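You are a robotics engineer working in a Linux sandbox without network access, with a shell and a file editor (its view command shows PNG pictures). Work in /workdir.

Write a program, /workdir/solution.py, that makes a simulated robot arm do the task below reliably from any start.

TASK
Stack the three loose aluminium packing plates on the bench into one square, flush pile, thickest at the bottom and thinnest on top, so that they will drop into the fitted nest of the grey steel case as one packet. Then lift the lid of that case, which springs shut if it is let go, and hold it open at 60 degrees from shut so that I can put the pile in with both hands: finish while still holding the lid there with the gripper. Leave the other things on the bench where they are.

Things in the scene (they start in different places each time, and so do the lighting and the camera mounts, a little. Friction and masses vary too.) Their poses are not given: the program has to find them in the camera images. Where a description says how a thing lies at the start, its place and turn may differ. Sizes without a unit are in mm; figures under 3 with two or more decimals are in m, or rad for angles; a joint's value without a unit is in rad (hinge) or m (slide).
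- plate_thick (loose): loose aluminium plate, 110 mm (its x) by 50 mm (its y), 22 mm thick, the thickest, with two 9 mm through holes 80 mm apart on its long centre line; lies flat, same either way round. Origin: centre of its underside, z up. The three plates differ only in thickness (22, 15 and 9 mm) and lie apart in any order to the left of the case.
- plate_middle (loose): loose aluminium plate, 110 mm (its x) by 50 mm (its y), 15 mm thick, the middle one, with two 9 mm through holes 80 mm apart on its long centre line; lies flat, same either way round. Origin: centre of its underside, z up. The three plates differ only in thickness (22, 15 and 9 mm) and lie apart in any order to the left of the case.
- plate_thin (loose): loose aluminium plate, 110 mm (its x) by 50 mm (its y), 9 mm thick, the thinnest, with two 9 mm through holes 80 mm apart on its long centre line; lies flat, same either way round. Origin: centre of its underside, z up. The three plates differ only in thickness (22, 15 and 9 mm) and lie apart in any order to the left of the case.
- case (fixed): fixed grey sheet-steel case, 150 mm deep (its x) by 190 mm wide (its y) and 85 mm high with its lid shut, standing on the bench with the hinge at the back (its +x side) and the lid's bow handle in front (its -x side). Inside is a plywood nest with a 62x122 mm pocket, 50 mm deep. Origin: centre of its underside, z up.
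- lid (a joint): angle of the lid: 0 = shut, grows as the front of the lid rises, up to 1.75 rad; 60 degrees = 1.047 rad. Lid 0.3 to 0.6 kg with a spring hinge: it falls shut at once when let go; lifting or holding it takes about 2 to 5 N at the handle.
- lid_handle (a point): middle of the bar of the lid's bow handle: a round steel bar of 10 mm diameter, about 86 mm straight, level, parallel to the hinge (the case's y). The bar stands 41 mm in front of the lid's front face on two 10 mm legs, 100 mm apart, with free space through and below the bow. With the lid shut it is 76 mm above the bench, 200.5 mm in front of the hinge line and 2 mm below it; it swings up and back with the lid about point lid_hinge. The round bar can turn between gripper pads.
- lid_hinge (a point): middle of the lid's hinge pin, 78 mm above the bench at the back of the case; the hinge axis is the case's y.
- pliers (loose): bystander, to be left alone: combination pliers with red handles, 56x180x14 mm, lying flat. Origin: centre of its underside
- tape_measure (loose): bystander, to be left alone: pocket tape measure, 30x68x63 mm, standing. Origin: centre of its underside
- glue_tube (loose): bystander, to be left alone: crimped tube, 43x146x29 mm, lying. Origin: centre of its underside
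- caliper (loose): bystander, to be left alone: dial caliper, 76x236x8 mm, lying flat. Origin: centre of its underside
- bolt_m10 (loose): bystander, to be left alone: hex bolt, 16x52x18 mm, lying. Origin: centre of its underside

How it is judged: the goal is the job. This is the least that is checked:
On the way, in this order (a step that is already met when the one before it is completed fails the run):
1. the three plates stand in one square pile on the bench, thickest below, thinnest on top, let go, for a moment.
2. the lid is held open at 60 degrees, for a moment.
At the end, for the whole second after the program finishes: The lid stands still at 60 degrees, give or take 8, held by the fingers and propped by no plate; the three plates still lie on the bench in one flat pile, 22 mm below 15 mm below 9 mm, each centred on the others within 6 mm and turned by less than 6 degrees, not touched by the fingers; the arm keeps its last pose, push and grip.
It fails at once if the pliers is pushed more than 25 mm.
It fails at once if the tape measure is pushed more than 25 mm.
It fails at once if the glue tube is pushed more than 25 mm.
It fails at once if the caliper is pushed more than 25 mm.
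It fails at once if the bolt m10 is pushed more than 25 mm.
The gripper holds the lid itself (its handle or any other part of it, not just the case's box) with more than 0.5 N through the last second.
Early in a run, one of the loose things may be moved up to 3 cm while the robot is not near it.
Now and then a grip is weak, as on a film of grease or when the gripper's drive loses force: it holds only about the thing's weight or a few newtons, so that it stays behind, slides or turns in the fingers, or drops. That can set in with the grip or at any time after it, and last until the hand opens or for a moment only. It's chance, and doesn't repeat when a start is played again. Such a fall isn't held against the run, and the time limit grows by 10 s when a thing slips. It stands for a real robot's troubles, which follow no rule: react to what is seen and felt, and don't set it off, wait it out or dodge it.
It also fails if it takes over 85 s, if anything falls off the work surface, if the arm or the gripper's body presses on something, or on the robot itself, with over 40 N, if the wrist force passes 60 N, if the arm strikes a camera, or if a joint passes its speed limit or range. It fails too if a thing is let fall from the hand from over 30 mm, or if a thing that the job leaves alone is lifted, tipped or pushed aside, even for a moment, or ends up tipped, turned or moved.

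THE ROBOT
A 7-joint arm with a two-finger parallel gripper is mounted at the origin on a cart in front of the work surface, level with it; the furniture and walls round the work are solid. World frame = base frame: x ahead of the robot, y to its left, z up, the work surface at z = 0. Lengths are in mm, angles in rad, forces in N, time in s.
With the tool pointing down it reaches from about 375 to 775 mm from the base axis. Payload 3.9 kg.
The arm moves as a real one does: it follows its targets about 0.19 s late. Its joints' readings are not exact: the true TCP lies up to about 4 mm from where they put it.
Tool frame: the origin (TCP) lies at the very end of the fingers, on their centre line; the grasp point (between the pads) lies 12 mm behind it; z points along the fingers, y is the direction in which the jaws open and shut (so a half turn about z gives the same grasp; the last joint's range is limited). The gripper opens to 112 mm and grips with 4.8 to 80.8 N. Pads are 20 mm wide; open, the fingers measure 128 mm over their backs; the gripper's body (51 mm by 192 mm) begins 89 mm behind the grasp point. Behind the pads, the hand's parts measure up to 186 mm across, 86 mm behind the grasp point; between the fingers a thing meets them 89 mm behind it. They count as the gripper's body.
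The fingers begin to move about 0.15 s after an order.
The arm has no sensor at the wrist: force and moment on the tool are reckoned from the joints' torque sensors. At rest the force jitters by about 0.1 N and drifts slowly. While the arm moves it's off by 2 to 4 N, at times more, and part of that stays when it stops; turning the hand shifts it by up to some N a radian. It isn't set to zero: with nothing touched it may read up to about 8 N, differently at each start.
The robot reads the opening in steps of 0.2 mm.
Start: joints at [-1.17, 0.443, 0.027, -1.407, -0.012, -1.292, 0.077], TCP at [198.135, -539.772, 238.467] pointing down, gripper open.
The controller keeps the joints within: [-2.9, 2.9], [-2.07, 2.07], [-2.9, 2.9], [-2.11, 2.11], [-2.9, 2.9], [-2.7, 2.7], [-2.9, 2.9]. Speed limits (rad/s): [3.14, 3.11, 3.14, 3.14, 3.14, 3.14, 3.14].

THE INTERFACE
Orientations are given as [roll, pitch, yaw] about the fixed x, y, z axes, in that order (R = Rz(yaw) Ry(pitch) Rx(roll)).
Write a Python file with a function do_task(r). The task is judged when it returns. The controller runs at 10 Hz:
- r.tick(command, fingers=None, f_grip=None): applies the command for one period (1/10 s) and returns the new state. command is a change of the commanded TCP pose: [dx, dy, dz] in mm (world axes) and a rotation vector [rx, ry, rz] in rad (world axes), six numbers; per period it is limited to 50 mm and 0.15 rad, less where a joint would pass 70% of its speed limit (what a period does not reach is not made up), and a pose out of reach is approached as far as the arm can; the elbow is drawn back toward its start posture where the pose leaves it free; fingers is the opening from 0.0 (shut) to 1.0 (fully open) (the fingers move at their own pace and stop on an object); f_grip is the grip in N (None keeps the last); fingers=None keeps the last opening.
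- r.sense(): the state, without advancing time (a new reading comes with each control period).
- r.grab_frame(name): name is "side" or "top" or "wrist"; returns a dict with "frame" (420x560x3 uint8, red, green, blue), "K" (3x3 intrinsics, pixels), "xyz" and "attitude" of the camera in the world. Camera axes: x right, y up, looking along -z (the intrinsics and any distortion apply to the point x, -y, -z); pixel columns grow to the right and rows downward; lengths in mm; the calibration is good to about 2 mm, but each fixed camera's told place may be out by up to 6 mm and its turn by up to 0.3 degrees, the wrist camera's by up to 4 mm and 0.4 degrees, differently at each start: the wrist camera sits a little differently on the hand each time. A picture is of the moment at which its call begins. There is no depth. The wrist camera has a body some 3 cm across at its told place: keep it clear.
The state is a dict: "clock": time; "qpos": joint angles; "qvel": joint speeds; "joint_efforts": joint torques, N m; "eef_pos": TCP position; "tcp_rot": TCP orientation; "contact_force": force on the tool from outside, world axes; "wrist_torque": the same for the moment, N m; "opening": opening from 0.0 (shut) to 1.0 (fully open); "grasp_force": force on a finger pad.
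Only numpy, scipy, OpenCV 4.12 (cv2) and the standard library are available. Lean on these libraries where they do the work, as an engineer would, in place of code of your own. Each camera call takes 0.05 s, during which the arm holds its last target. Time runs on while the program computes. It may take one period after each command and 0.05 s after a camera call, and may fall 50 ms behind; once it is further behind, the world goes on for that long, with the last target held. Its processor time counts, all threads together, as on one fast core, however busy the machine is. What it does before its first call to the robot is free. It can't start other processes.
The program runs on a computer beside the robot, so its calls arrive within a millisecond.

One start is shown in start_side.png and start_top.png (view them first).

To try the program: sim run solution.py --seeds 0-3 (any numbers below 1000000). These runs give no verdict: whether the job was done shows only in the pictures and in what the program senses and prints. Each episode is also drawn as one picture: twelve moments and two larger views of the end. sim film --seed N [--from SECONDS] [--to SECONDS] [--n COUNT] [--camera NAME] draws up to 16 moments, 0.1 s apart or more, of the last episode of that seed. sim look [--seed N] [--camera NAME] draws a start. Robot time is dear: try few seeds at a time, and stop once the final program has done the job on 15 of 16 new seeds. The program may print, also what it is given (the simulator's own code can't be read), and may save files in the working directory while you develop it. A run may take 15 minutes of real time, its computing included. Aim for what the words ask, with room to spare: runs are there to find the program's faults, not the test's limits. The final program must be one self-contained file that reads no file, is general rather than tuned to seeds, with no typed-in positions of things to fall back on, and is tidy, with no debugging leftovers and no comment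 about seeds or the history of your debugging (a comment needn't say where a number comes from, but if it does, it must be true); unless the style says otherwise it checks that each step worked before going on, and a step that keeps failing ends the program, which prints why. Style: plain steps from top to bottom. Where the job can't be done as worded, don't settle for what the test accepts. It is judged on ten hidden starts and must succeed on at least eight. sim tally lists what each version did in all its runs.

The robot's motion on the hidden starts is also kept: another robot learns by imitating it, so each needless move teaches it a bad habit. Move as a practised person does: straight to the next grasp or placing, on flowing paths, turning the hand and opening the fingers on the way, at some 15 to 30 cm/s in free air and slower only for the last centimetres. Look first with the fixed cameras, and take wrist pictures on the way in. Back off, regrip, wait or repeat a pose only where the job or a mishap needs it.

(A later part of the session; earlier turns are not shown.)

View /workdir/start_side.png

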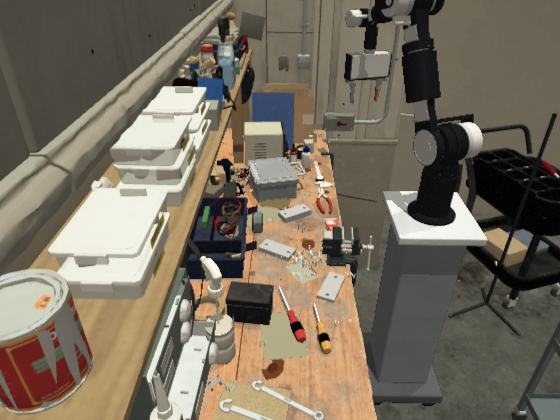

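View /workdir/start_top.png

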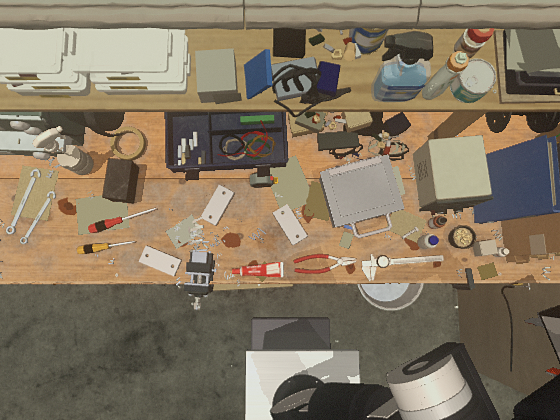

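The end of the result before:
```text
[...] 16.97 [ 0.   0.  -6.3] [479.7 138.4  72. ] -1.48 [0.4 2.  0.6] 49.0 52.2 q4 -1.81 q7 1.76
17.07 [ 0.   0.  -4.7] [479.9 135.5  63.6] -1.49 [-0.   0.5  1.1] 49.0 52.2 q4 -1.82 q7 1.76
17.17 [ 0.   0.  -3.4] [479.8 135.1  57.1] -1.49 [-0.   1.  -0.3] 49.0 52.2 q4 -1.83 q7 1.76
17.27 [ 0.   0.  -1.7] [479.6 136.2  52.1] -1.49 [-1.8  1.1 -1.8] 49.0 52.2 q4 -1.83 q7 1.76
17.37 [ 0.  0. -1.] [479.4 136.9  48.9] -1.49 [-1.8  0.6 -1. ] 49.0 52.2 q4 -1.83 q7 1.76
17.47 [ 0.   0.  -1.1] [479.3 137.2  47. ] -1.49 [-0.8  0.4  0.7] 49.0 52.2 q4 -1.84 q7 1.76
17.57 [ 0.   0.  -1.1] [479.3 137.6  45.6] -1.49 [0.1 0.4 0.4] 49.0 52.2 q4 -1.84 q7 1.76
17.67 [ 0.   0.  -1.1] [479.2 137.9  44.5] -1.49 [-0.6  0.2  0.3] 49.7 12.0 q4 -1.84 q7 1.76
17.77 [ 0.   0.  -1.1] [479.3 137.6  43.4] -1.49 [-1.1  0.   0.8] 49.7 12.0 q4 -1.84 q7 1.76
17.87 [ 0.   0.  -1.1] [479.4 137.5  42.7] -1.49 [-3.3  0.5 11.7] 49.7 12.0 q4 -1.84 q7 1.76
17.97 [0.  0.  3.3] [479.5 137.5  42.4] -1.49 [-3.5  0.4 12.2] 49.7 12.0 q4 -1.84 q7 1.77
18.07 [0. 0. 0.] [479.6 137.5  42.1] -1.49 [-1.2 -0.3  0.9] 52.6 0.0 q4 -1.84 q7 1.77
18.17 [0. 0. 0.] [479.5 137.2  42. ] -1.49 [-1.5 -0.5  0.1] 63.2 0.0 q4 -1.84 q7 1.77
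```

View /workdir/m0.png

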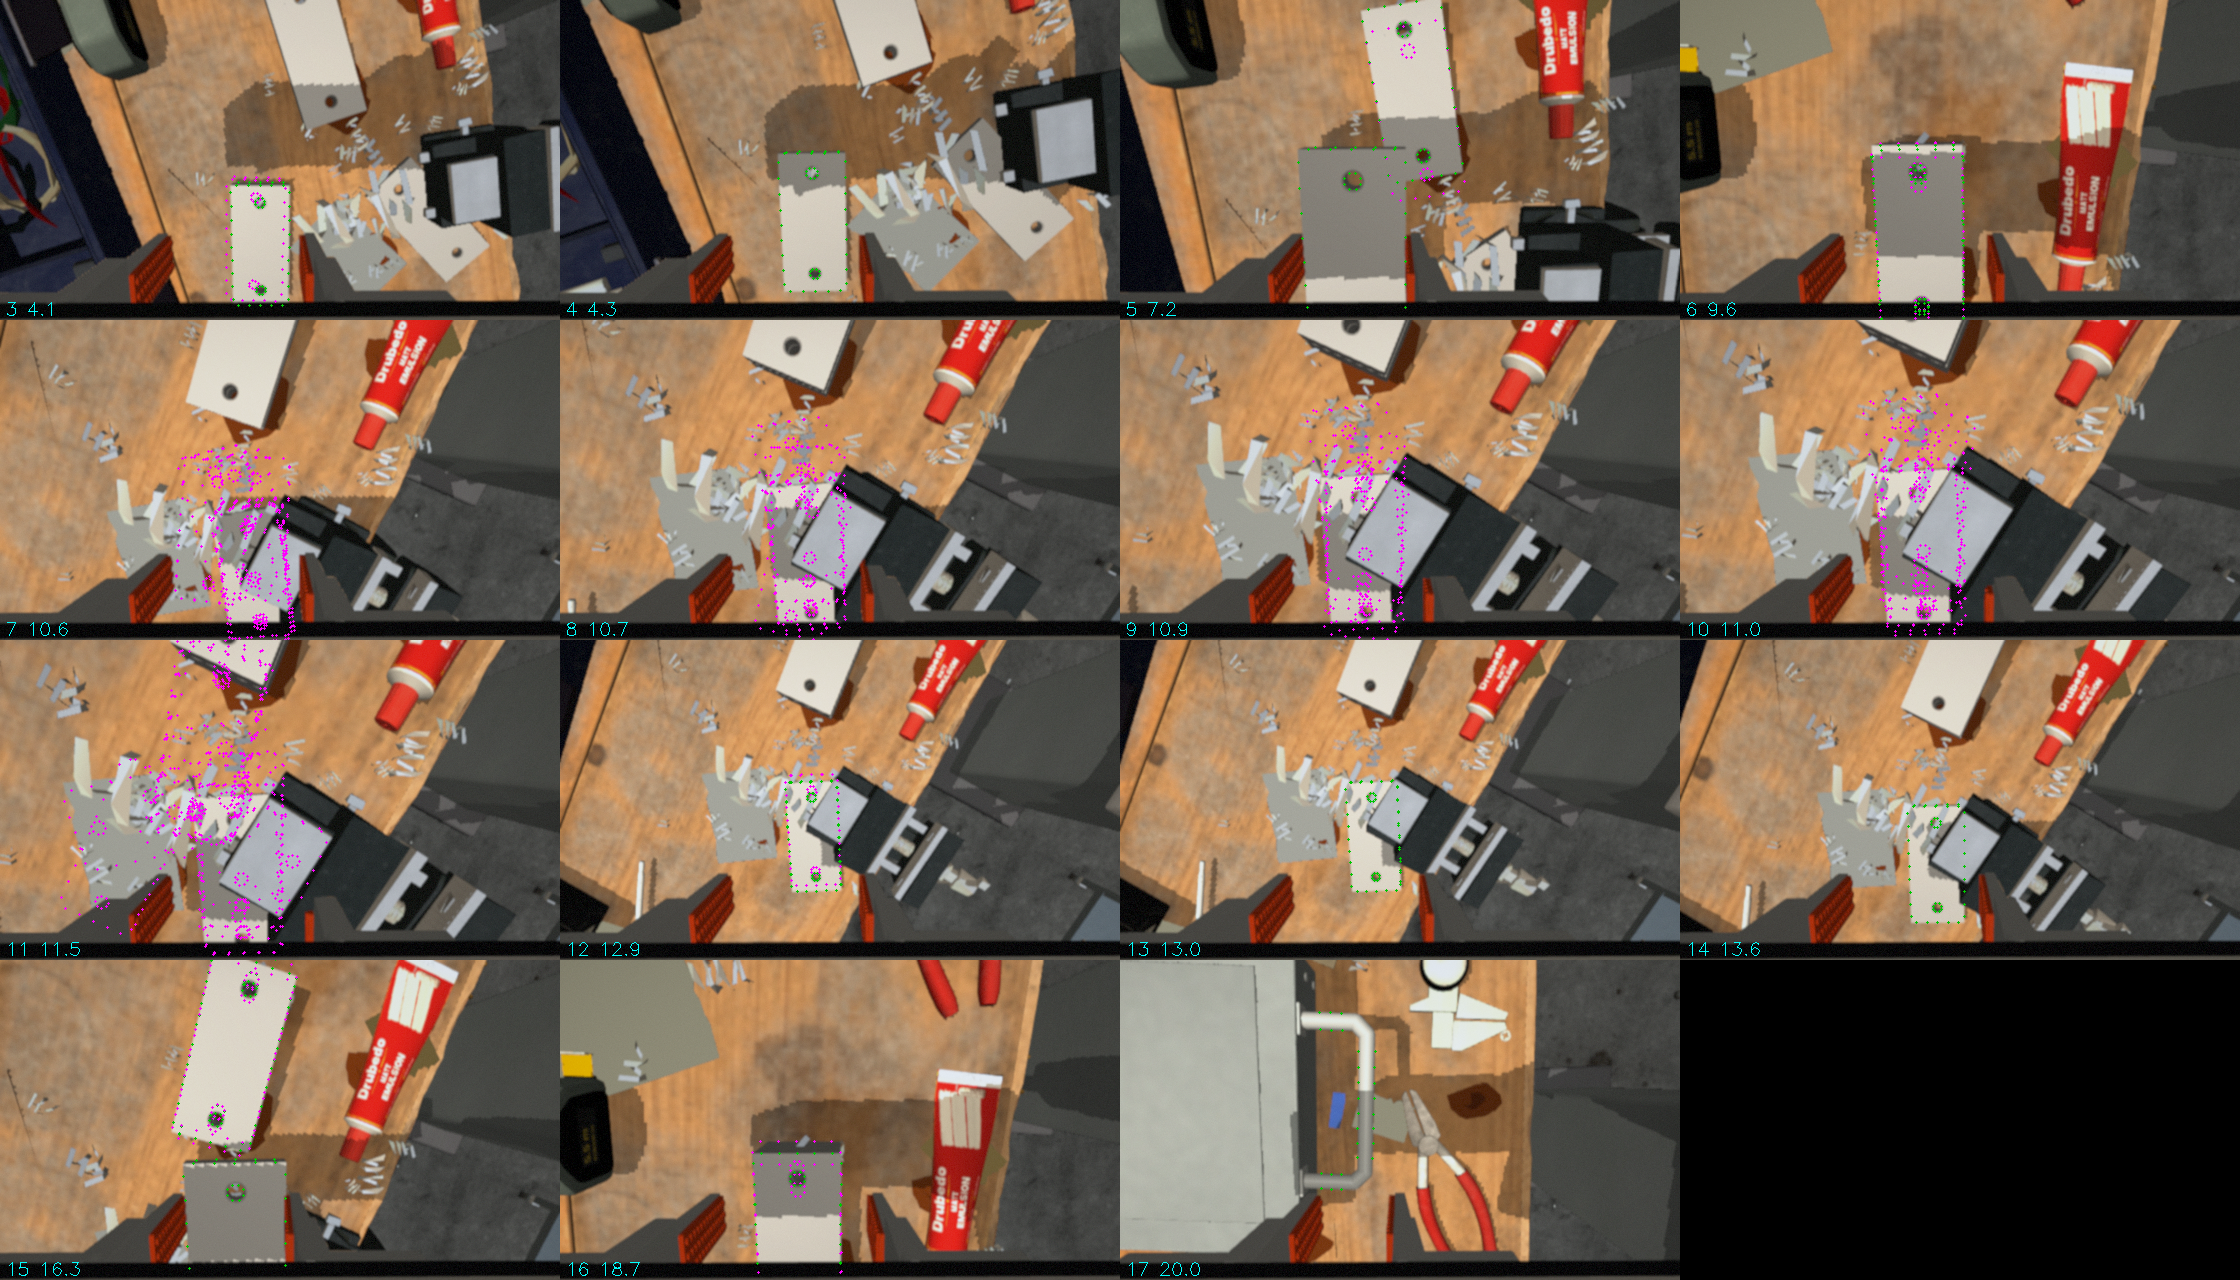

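```bash
cd /workdir && md5sum solution.py; sim run solution.py --seeds 110-113
```

```text
0f3bffdb3a50323649b34ce3b3af56e0  solution.py
seed 110: ran (23.38 s, 0.08 s of it while the program computed)
  peaks (forces smoothed over 0.04 s; joint_speed as a share of its limit): {'wrist_N': 27.27, 'joint_speed': 0.51}
  printed:
      9.7 s: middle plate lies 0.9 mm and 0.0 degrees off the thick one
     15.6 s: thin plate lies 0.8 mm and 0.1 degrees off the middle one
     22.1 s: the pile is made and the lid is held open
seed 111: ran (24.77 s, 0.27 s of it while the program computed)
  peaks (forces smoothed over 0.04 s; joint_speed as a share of its limit): {'wrist_N': 11.86, 'joint_speed': 0.27}
  printed:
      8.9 s: middle plate lies 1.6 mm and 0.3 degrees off the thick one
     15.9 s: thin plate lies 0.7 mm and 0.1 degrees off the middle one
     23.5 s: the pile is made and the lid is held open
seed 112: ran (23.41 s, 0.21 s of it while the program computed)
  peaks (forces smoothed over 0.04 s; joint_speed as a share of its limit): {'wrist_N': 15.22, 'joint_speed': 0.4}
  printed:
      9.4 s: middle plate lies 1.3 mm and 0.1 degrees off the thick one
     15.8 s: thin plate lies 0.8 mm and 0.0 degrees off the middle one
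     22.1 s: the pile is made and the lid is held open
seed 113: ran (24.07 s, 0.38 s of it while the program computed)
  peaks (forces smoothed over 0.04 s; joint_speed as a share of its limit): {'wrist_N': 22.32, 'joint_speed': 0.23}
  printed:
      8.8 s: middle plate lies 0.3 mm and 0.3 degrees off the thick one
     16.2 s: thin plate lies 0.4 mm and 0.0 degrees off the middle one
     22.8 s: the pile is made and the lid is held open
seed 110 drawn, picture: /workdir/pics/film_91_110.png
seed 111 drawn, picture: /workdir/pics/film_91_111.png
seed 112 drawn, picture: /workdir/pics/film_91_112.png
seed 113 drawn, picture: /workdir/pics/film_91_113.png
4 run
```

```bash
cd /workdir && cat > en.py <<'E'
import sys,glob,os,cv2,numpy as np
R=[]
for s in sys.argv[1:]:
    im=cv2.imread(max(glob.glob('pics/film_*_%s.png'%s),key=os.path.getmtime))
    a=cv2.resize(im[810:1000,690:1110],None,fx=2.368,fy=2.368,interpolation=cv2.INTER_CUBIC)[:450]
    b=cv2.resize(im[450:620,980:1140],(423,450),interpolation=cv2.INTER_CUBIC)
    r=np.hstack([im[675:1125,:600],a,b]); cv2.putText(r,s,(10,430),0,1,(0,0,255),2); R.append(r)
cv2.imwrite('m1.png',np.vstack(R))
E
python en.py 110 111 112 113
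```

View /workdir/m1.png

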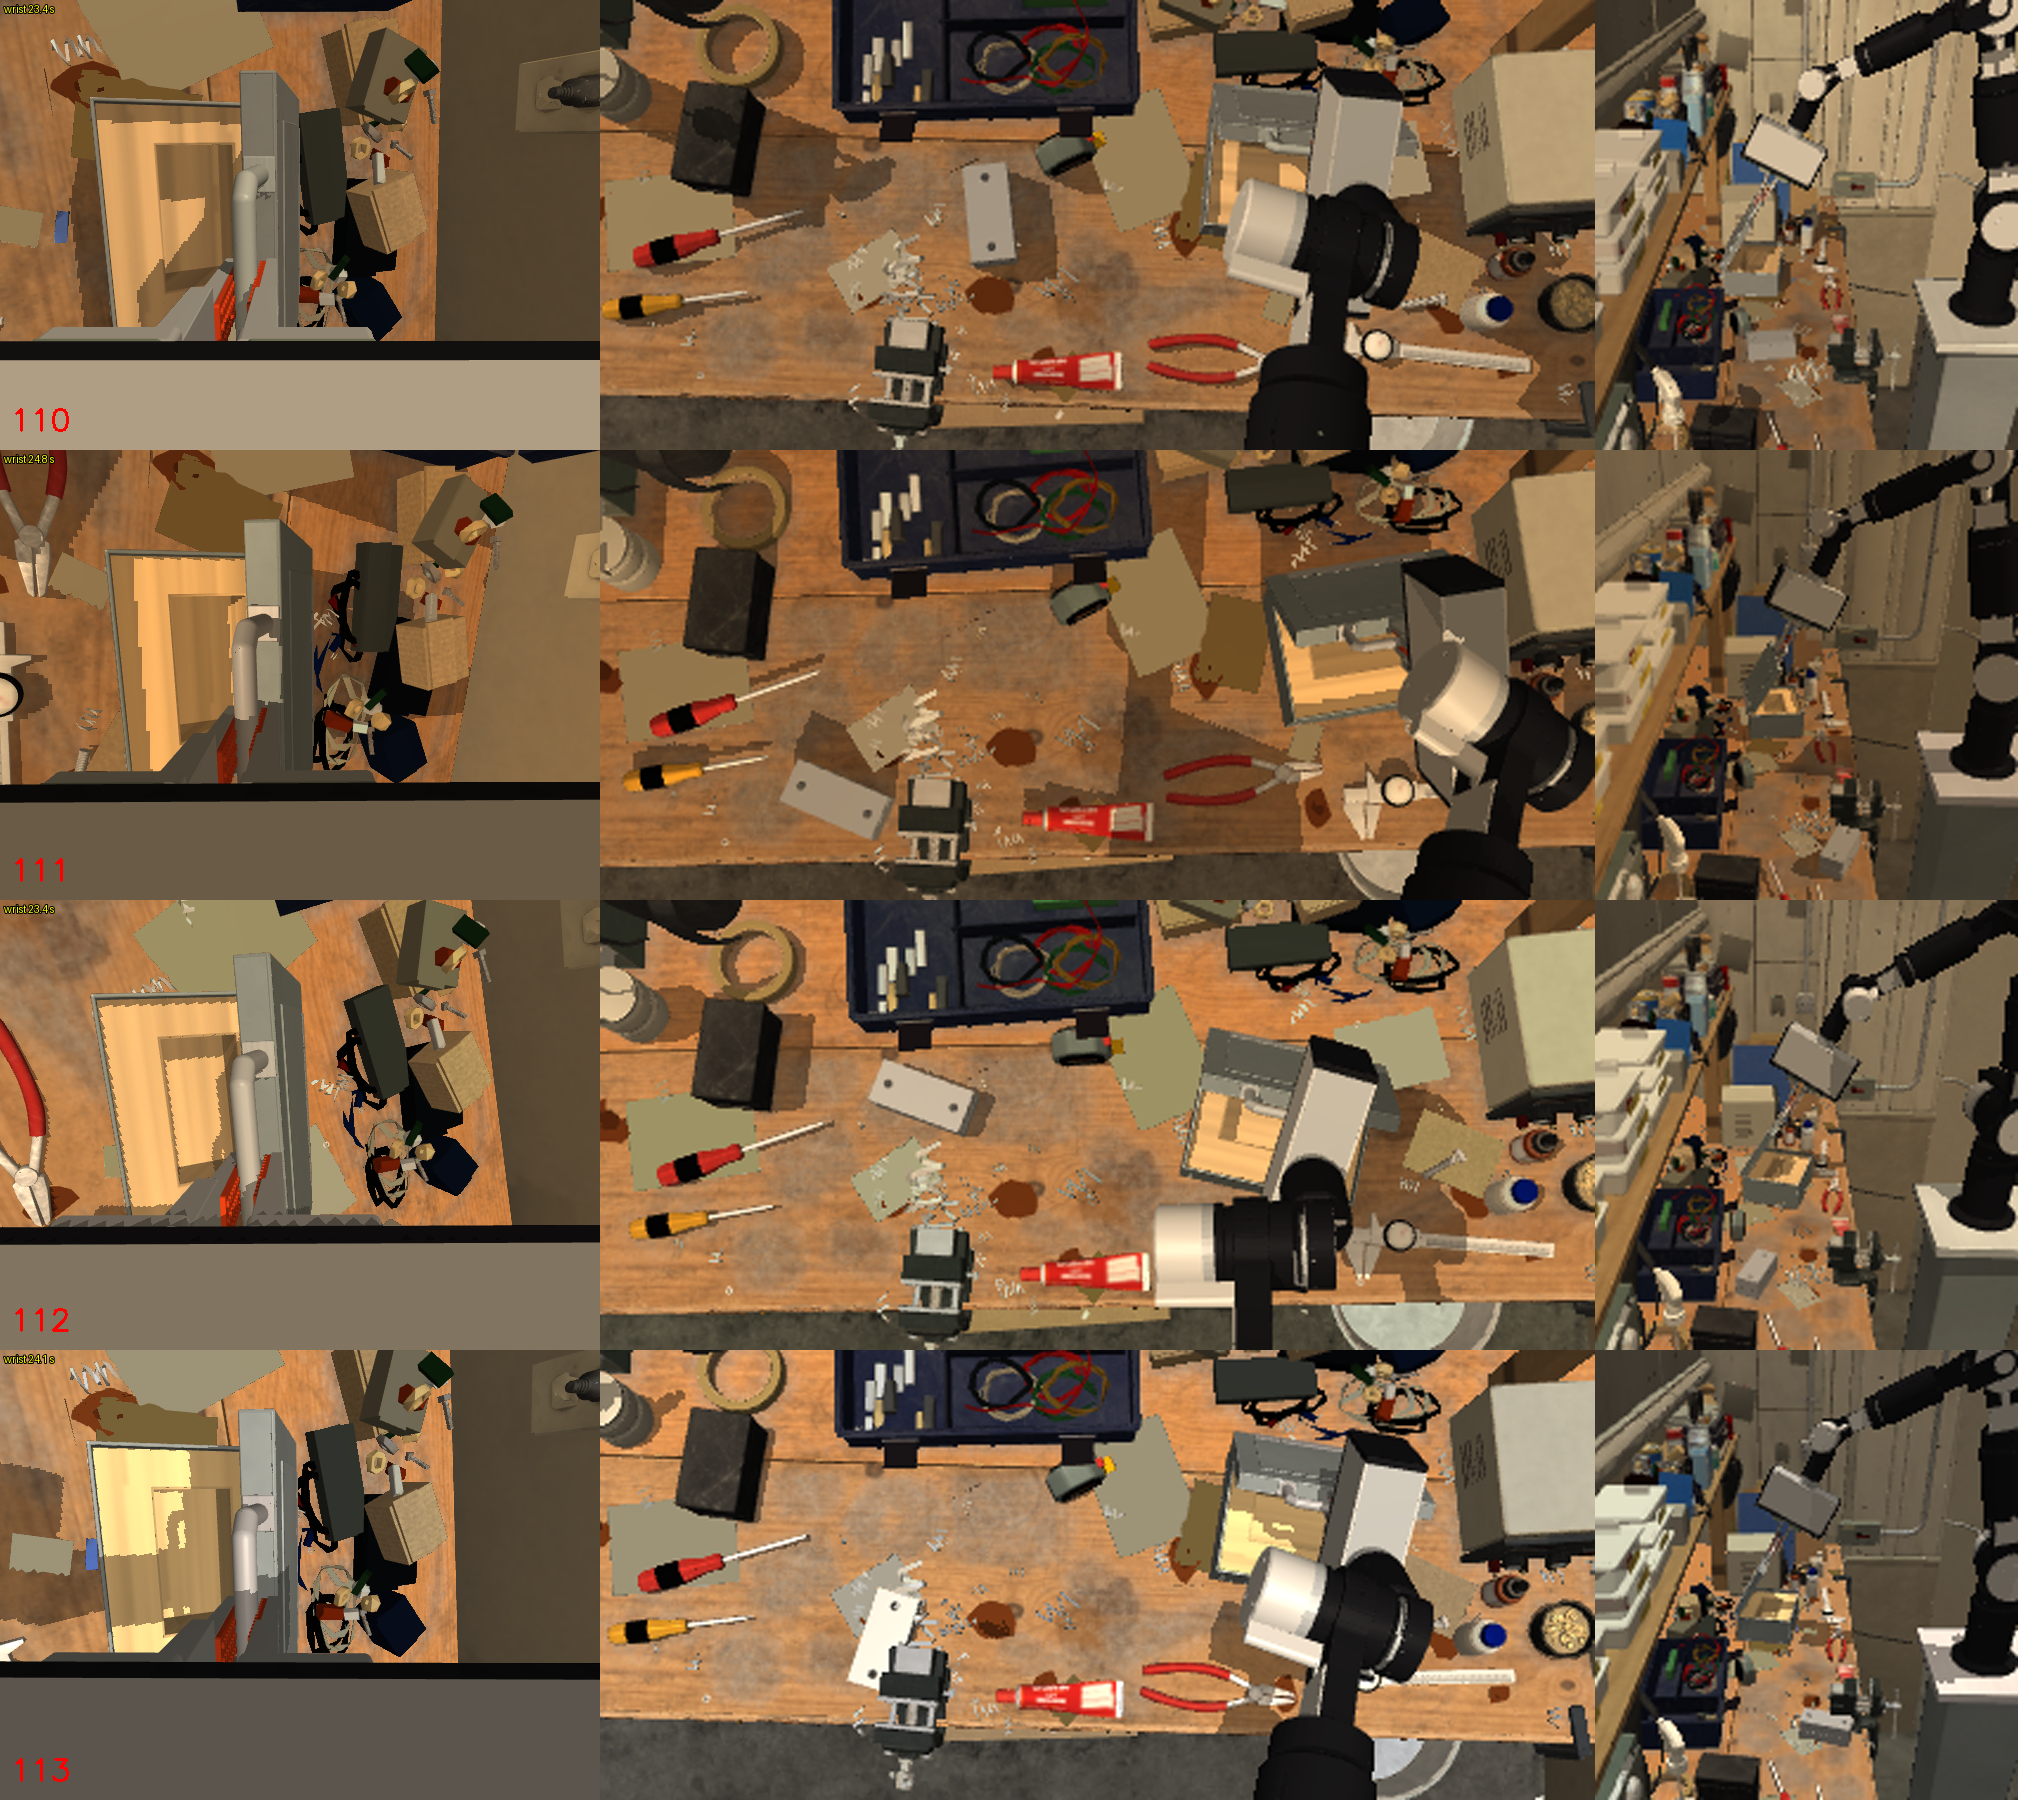

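```bash
cd /workdir && sim run solution.py --seeds 114-117 | grep -v drawn; python en.py 114 115 116 117
```

View /workdir/m1.png

```text
seed 114: ran (23.27 s, 0.32 s of it while the program computed)
  peaks (forces smoothed over 0.04 s; joint_speed as a share of its limit): {'wrist_N': 17.37, 'joint_speed': 0.36}
  printed:
      8.7 s: middle plate lies 1.7 mm and 0.3 degrees off the thick one
     15.2 s: thin plate lies 0.9 mm and 0.1 degrees off the middle one
     22.0 s: the pile is made and the lid is held open
seed 115: ran (25.78 s, 0.33 s of it while the program computed)
  peaks (forces smoothed over 0.04 s; joint_speed as a share of its limit): {'wrist_N': 17.53, 'joint_speed': 0.25}
  printed:
      8.8 s: middle plate lies 2.1 mm and 0.1 degrees off the thick one
     17.4 s: thin plate lies 0.3 mm and 0.5 degrees off the middle one
     24.5 s: the pile is made and the lid is held open
seed 116: ran (24.73 s, 0.08 s of it while the program computed)
  peaks (forces smoothed over 0.04 s; joint_speed as a share of its limit): {'wrist_N': 20.69, 'joint_speed': 0.48}
  printed:
      9.4 s: middle plate lies 2.0 mm and 0.1 degrees off the thick one
     16.3 s: thin plate lies 0.8 mm and 0.2 degrees off the middle one
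     23.4 s: the pile is made and the lid is held open
seed 117: ran (23.79 s, 0.09 s of it while the program computed)
  peaks (forces smoothed over 0.04 s; joint_speed as a share of its limit): {'wrist_N': 26.36, 'joint_speed': 0.15}
  printed:
      9.0 s: middle plate lies 1.7 mm and 0.3 degrees off the thick one
     16.5 s: thin plate lies 0.8 mm and 0.3 degrees off the middle one
     22.5 s: the pile is made and the lid is held open
4 run
```

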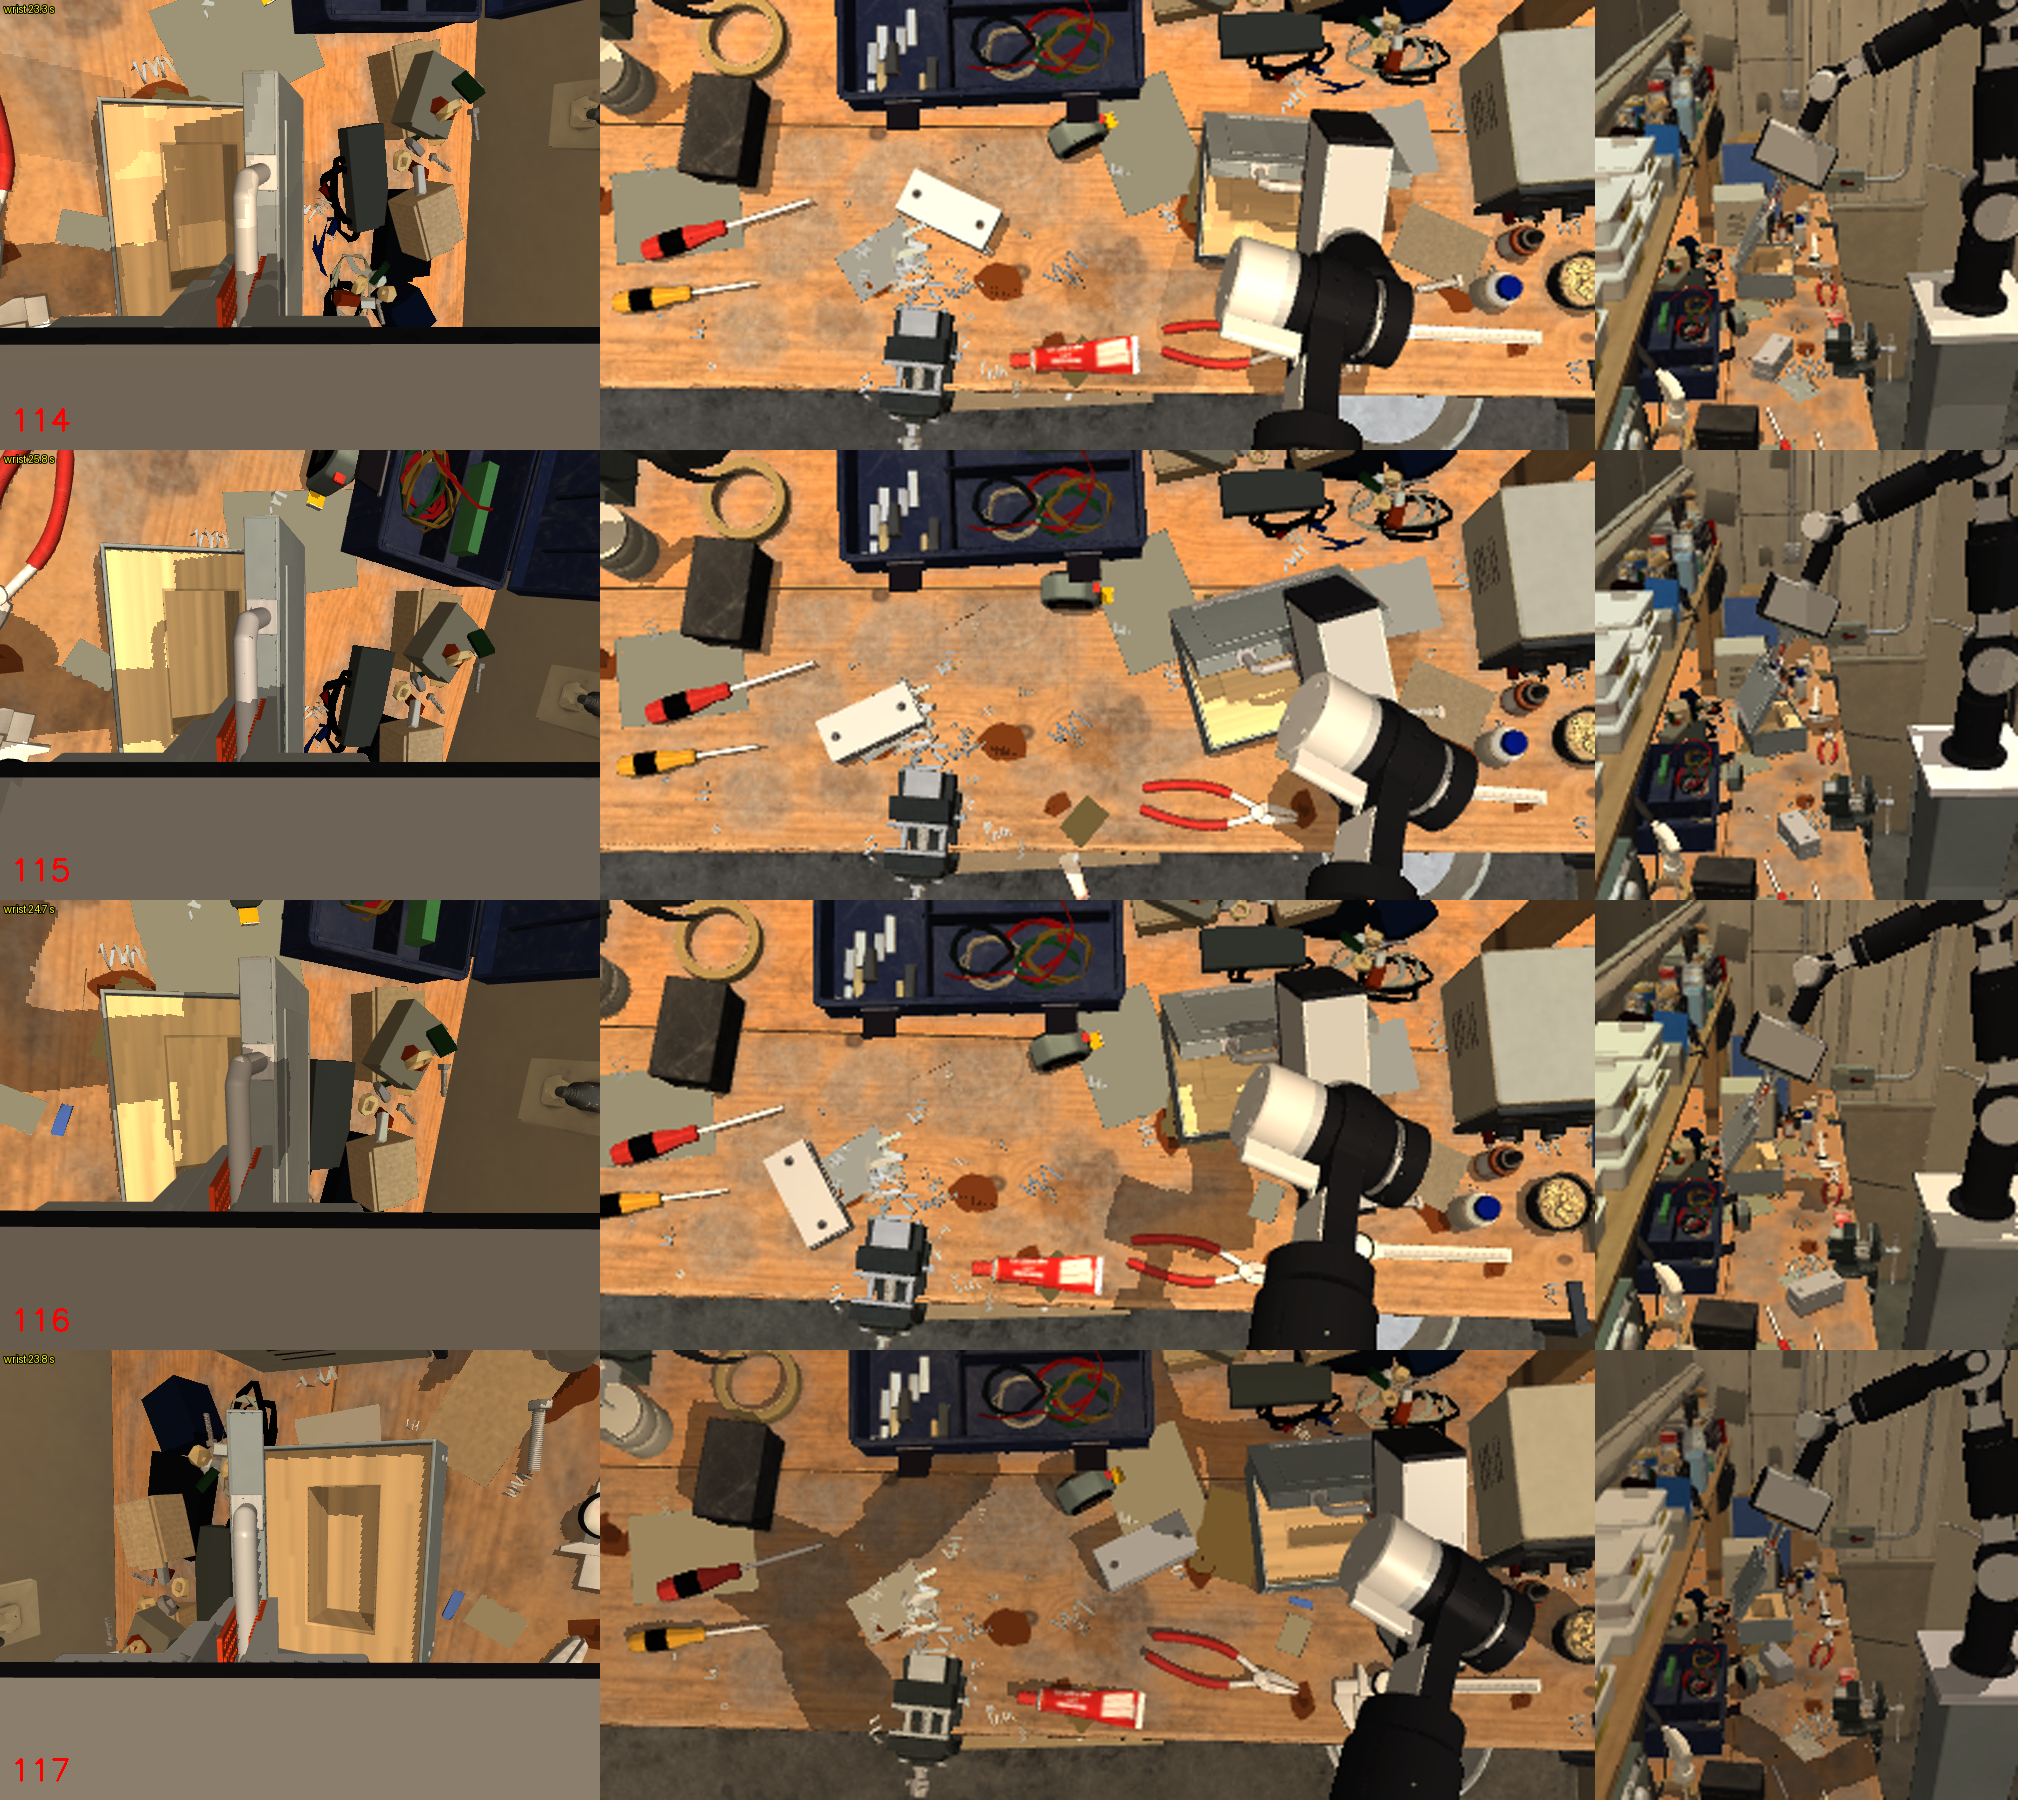

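```bash
cd /workdir && sim film --seed 115 --n 6 --camera top; sim tally | tail -4; cp $(ls -t pics/*115* | head -1) m2.png
```

View /workdir/m2.png

```text
picture: /workdir/pics/part_4_115.png
version 22, dev.py: 4 runs, on seeds 105-108; peak wrist force 23 N, highest fall 0 mm, largest shift of a thing to be left alone 1 mm
version 23, dev.py: 1 runs, on seeds 107; peak wrist force 21 N, highest fall 0 mm, largest shift of a thing to be left alone 0 mm
version 24, dev.py: 1 runs, on seeds 107; peak wrist force 21 N, highest fall 0 mm, largest shift of a thing to be left alone 0 mm
version 25, solution.py as it stands: 8 runs, on seeds 110-117; peak wrist force 27 N, highest fall 0 mm, largest shift of a thing to be left alone 1 mm
```

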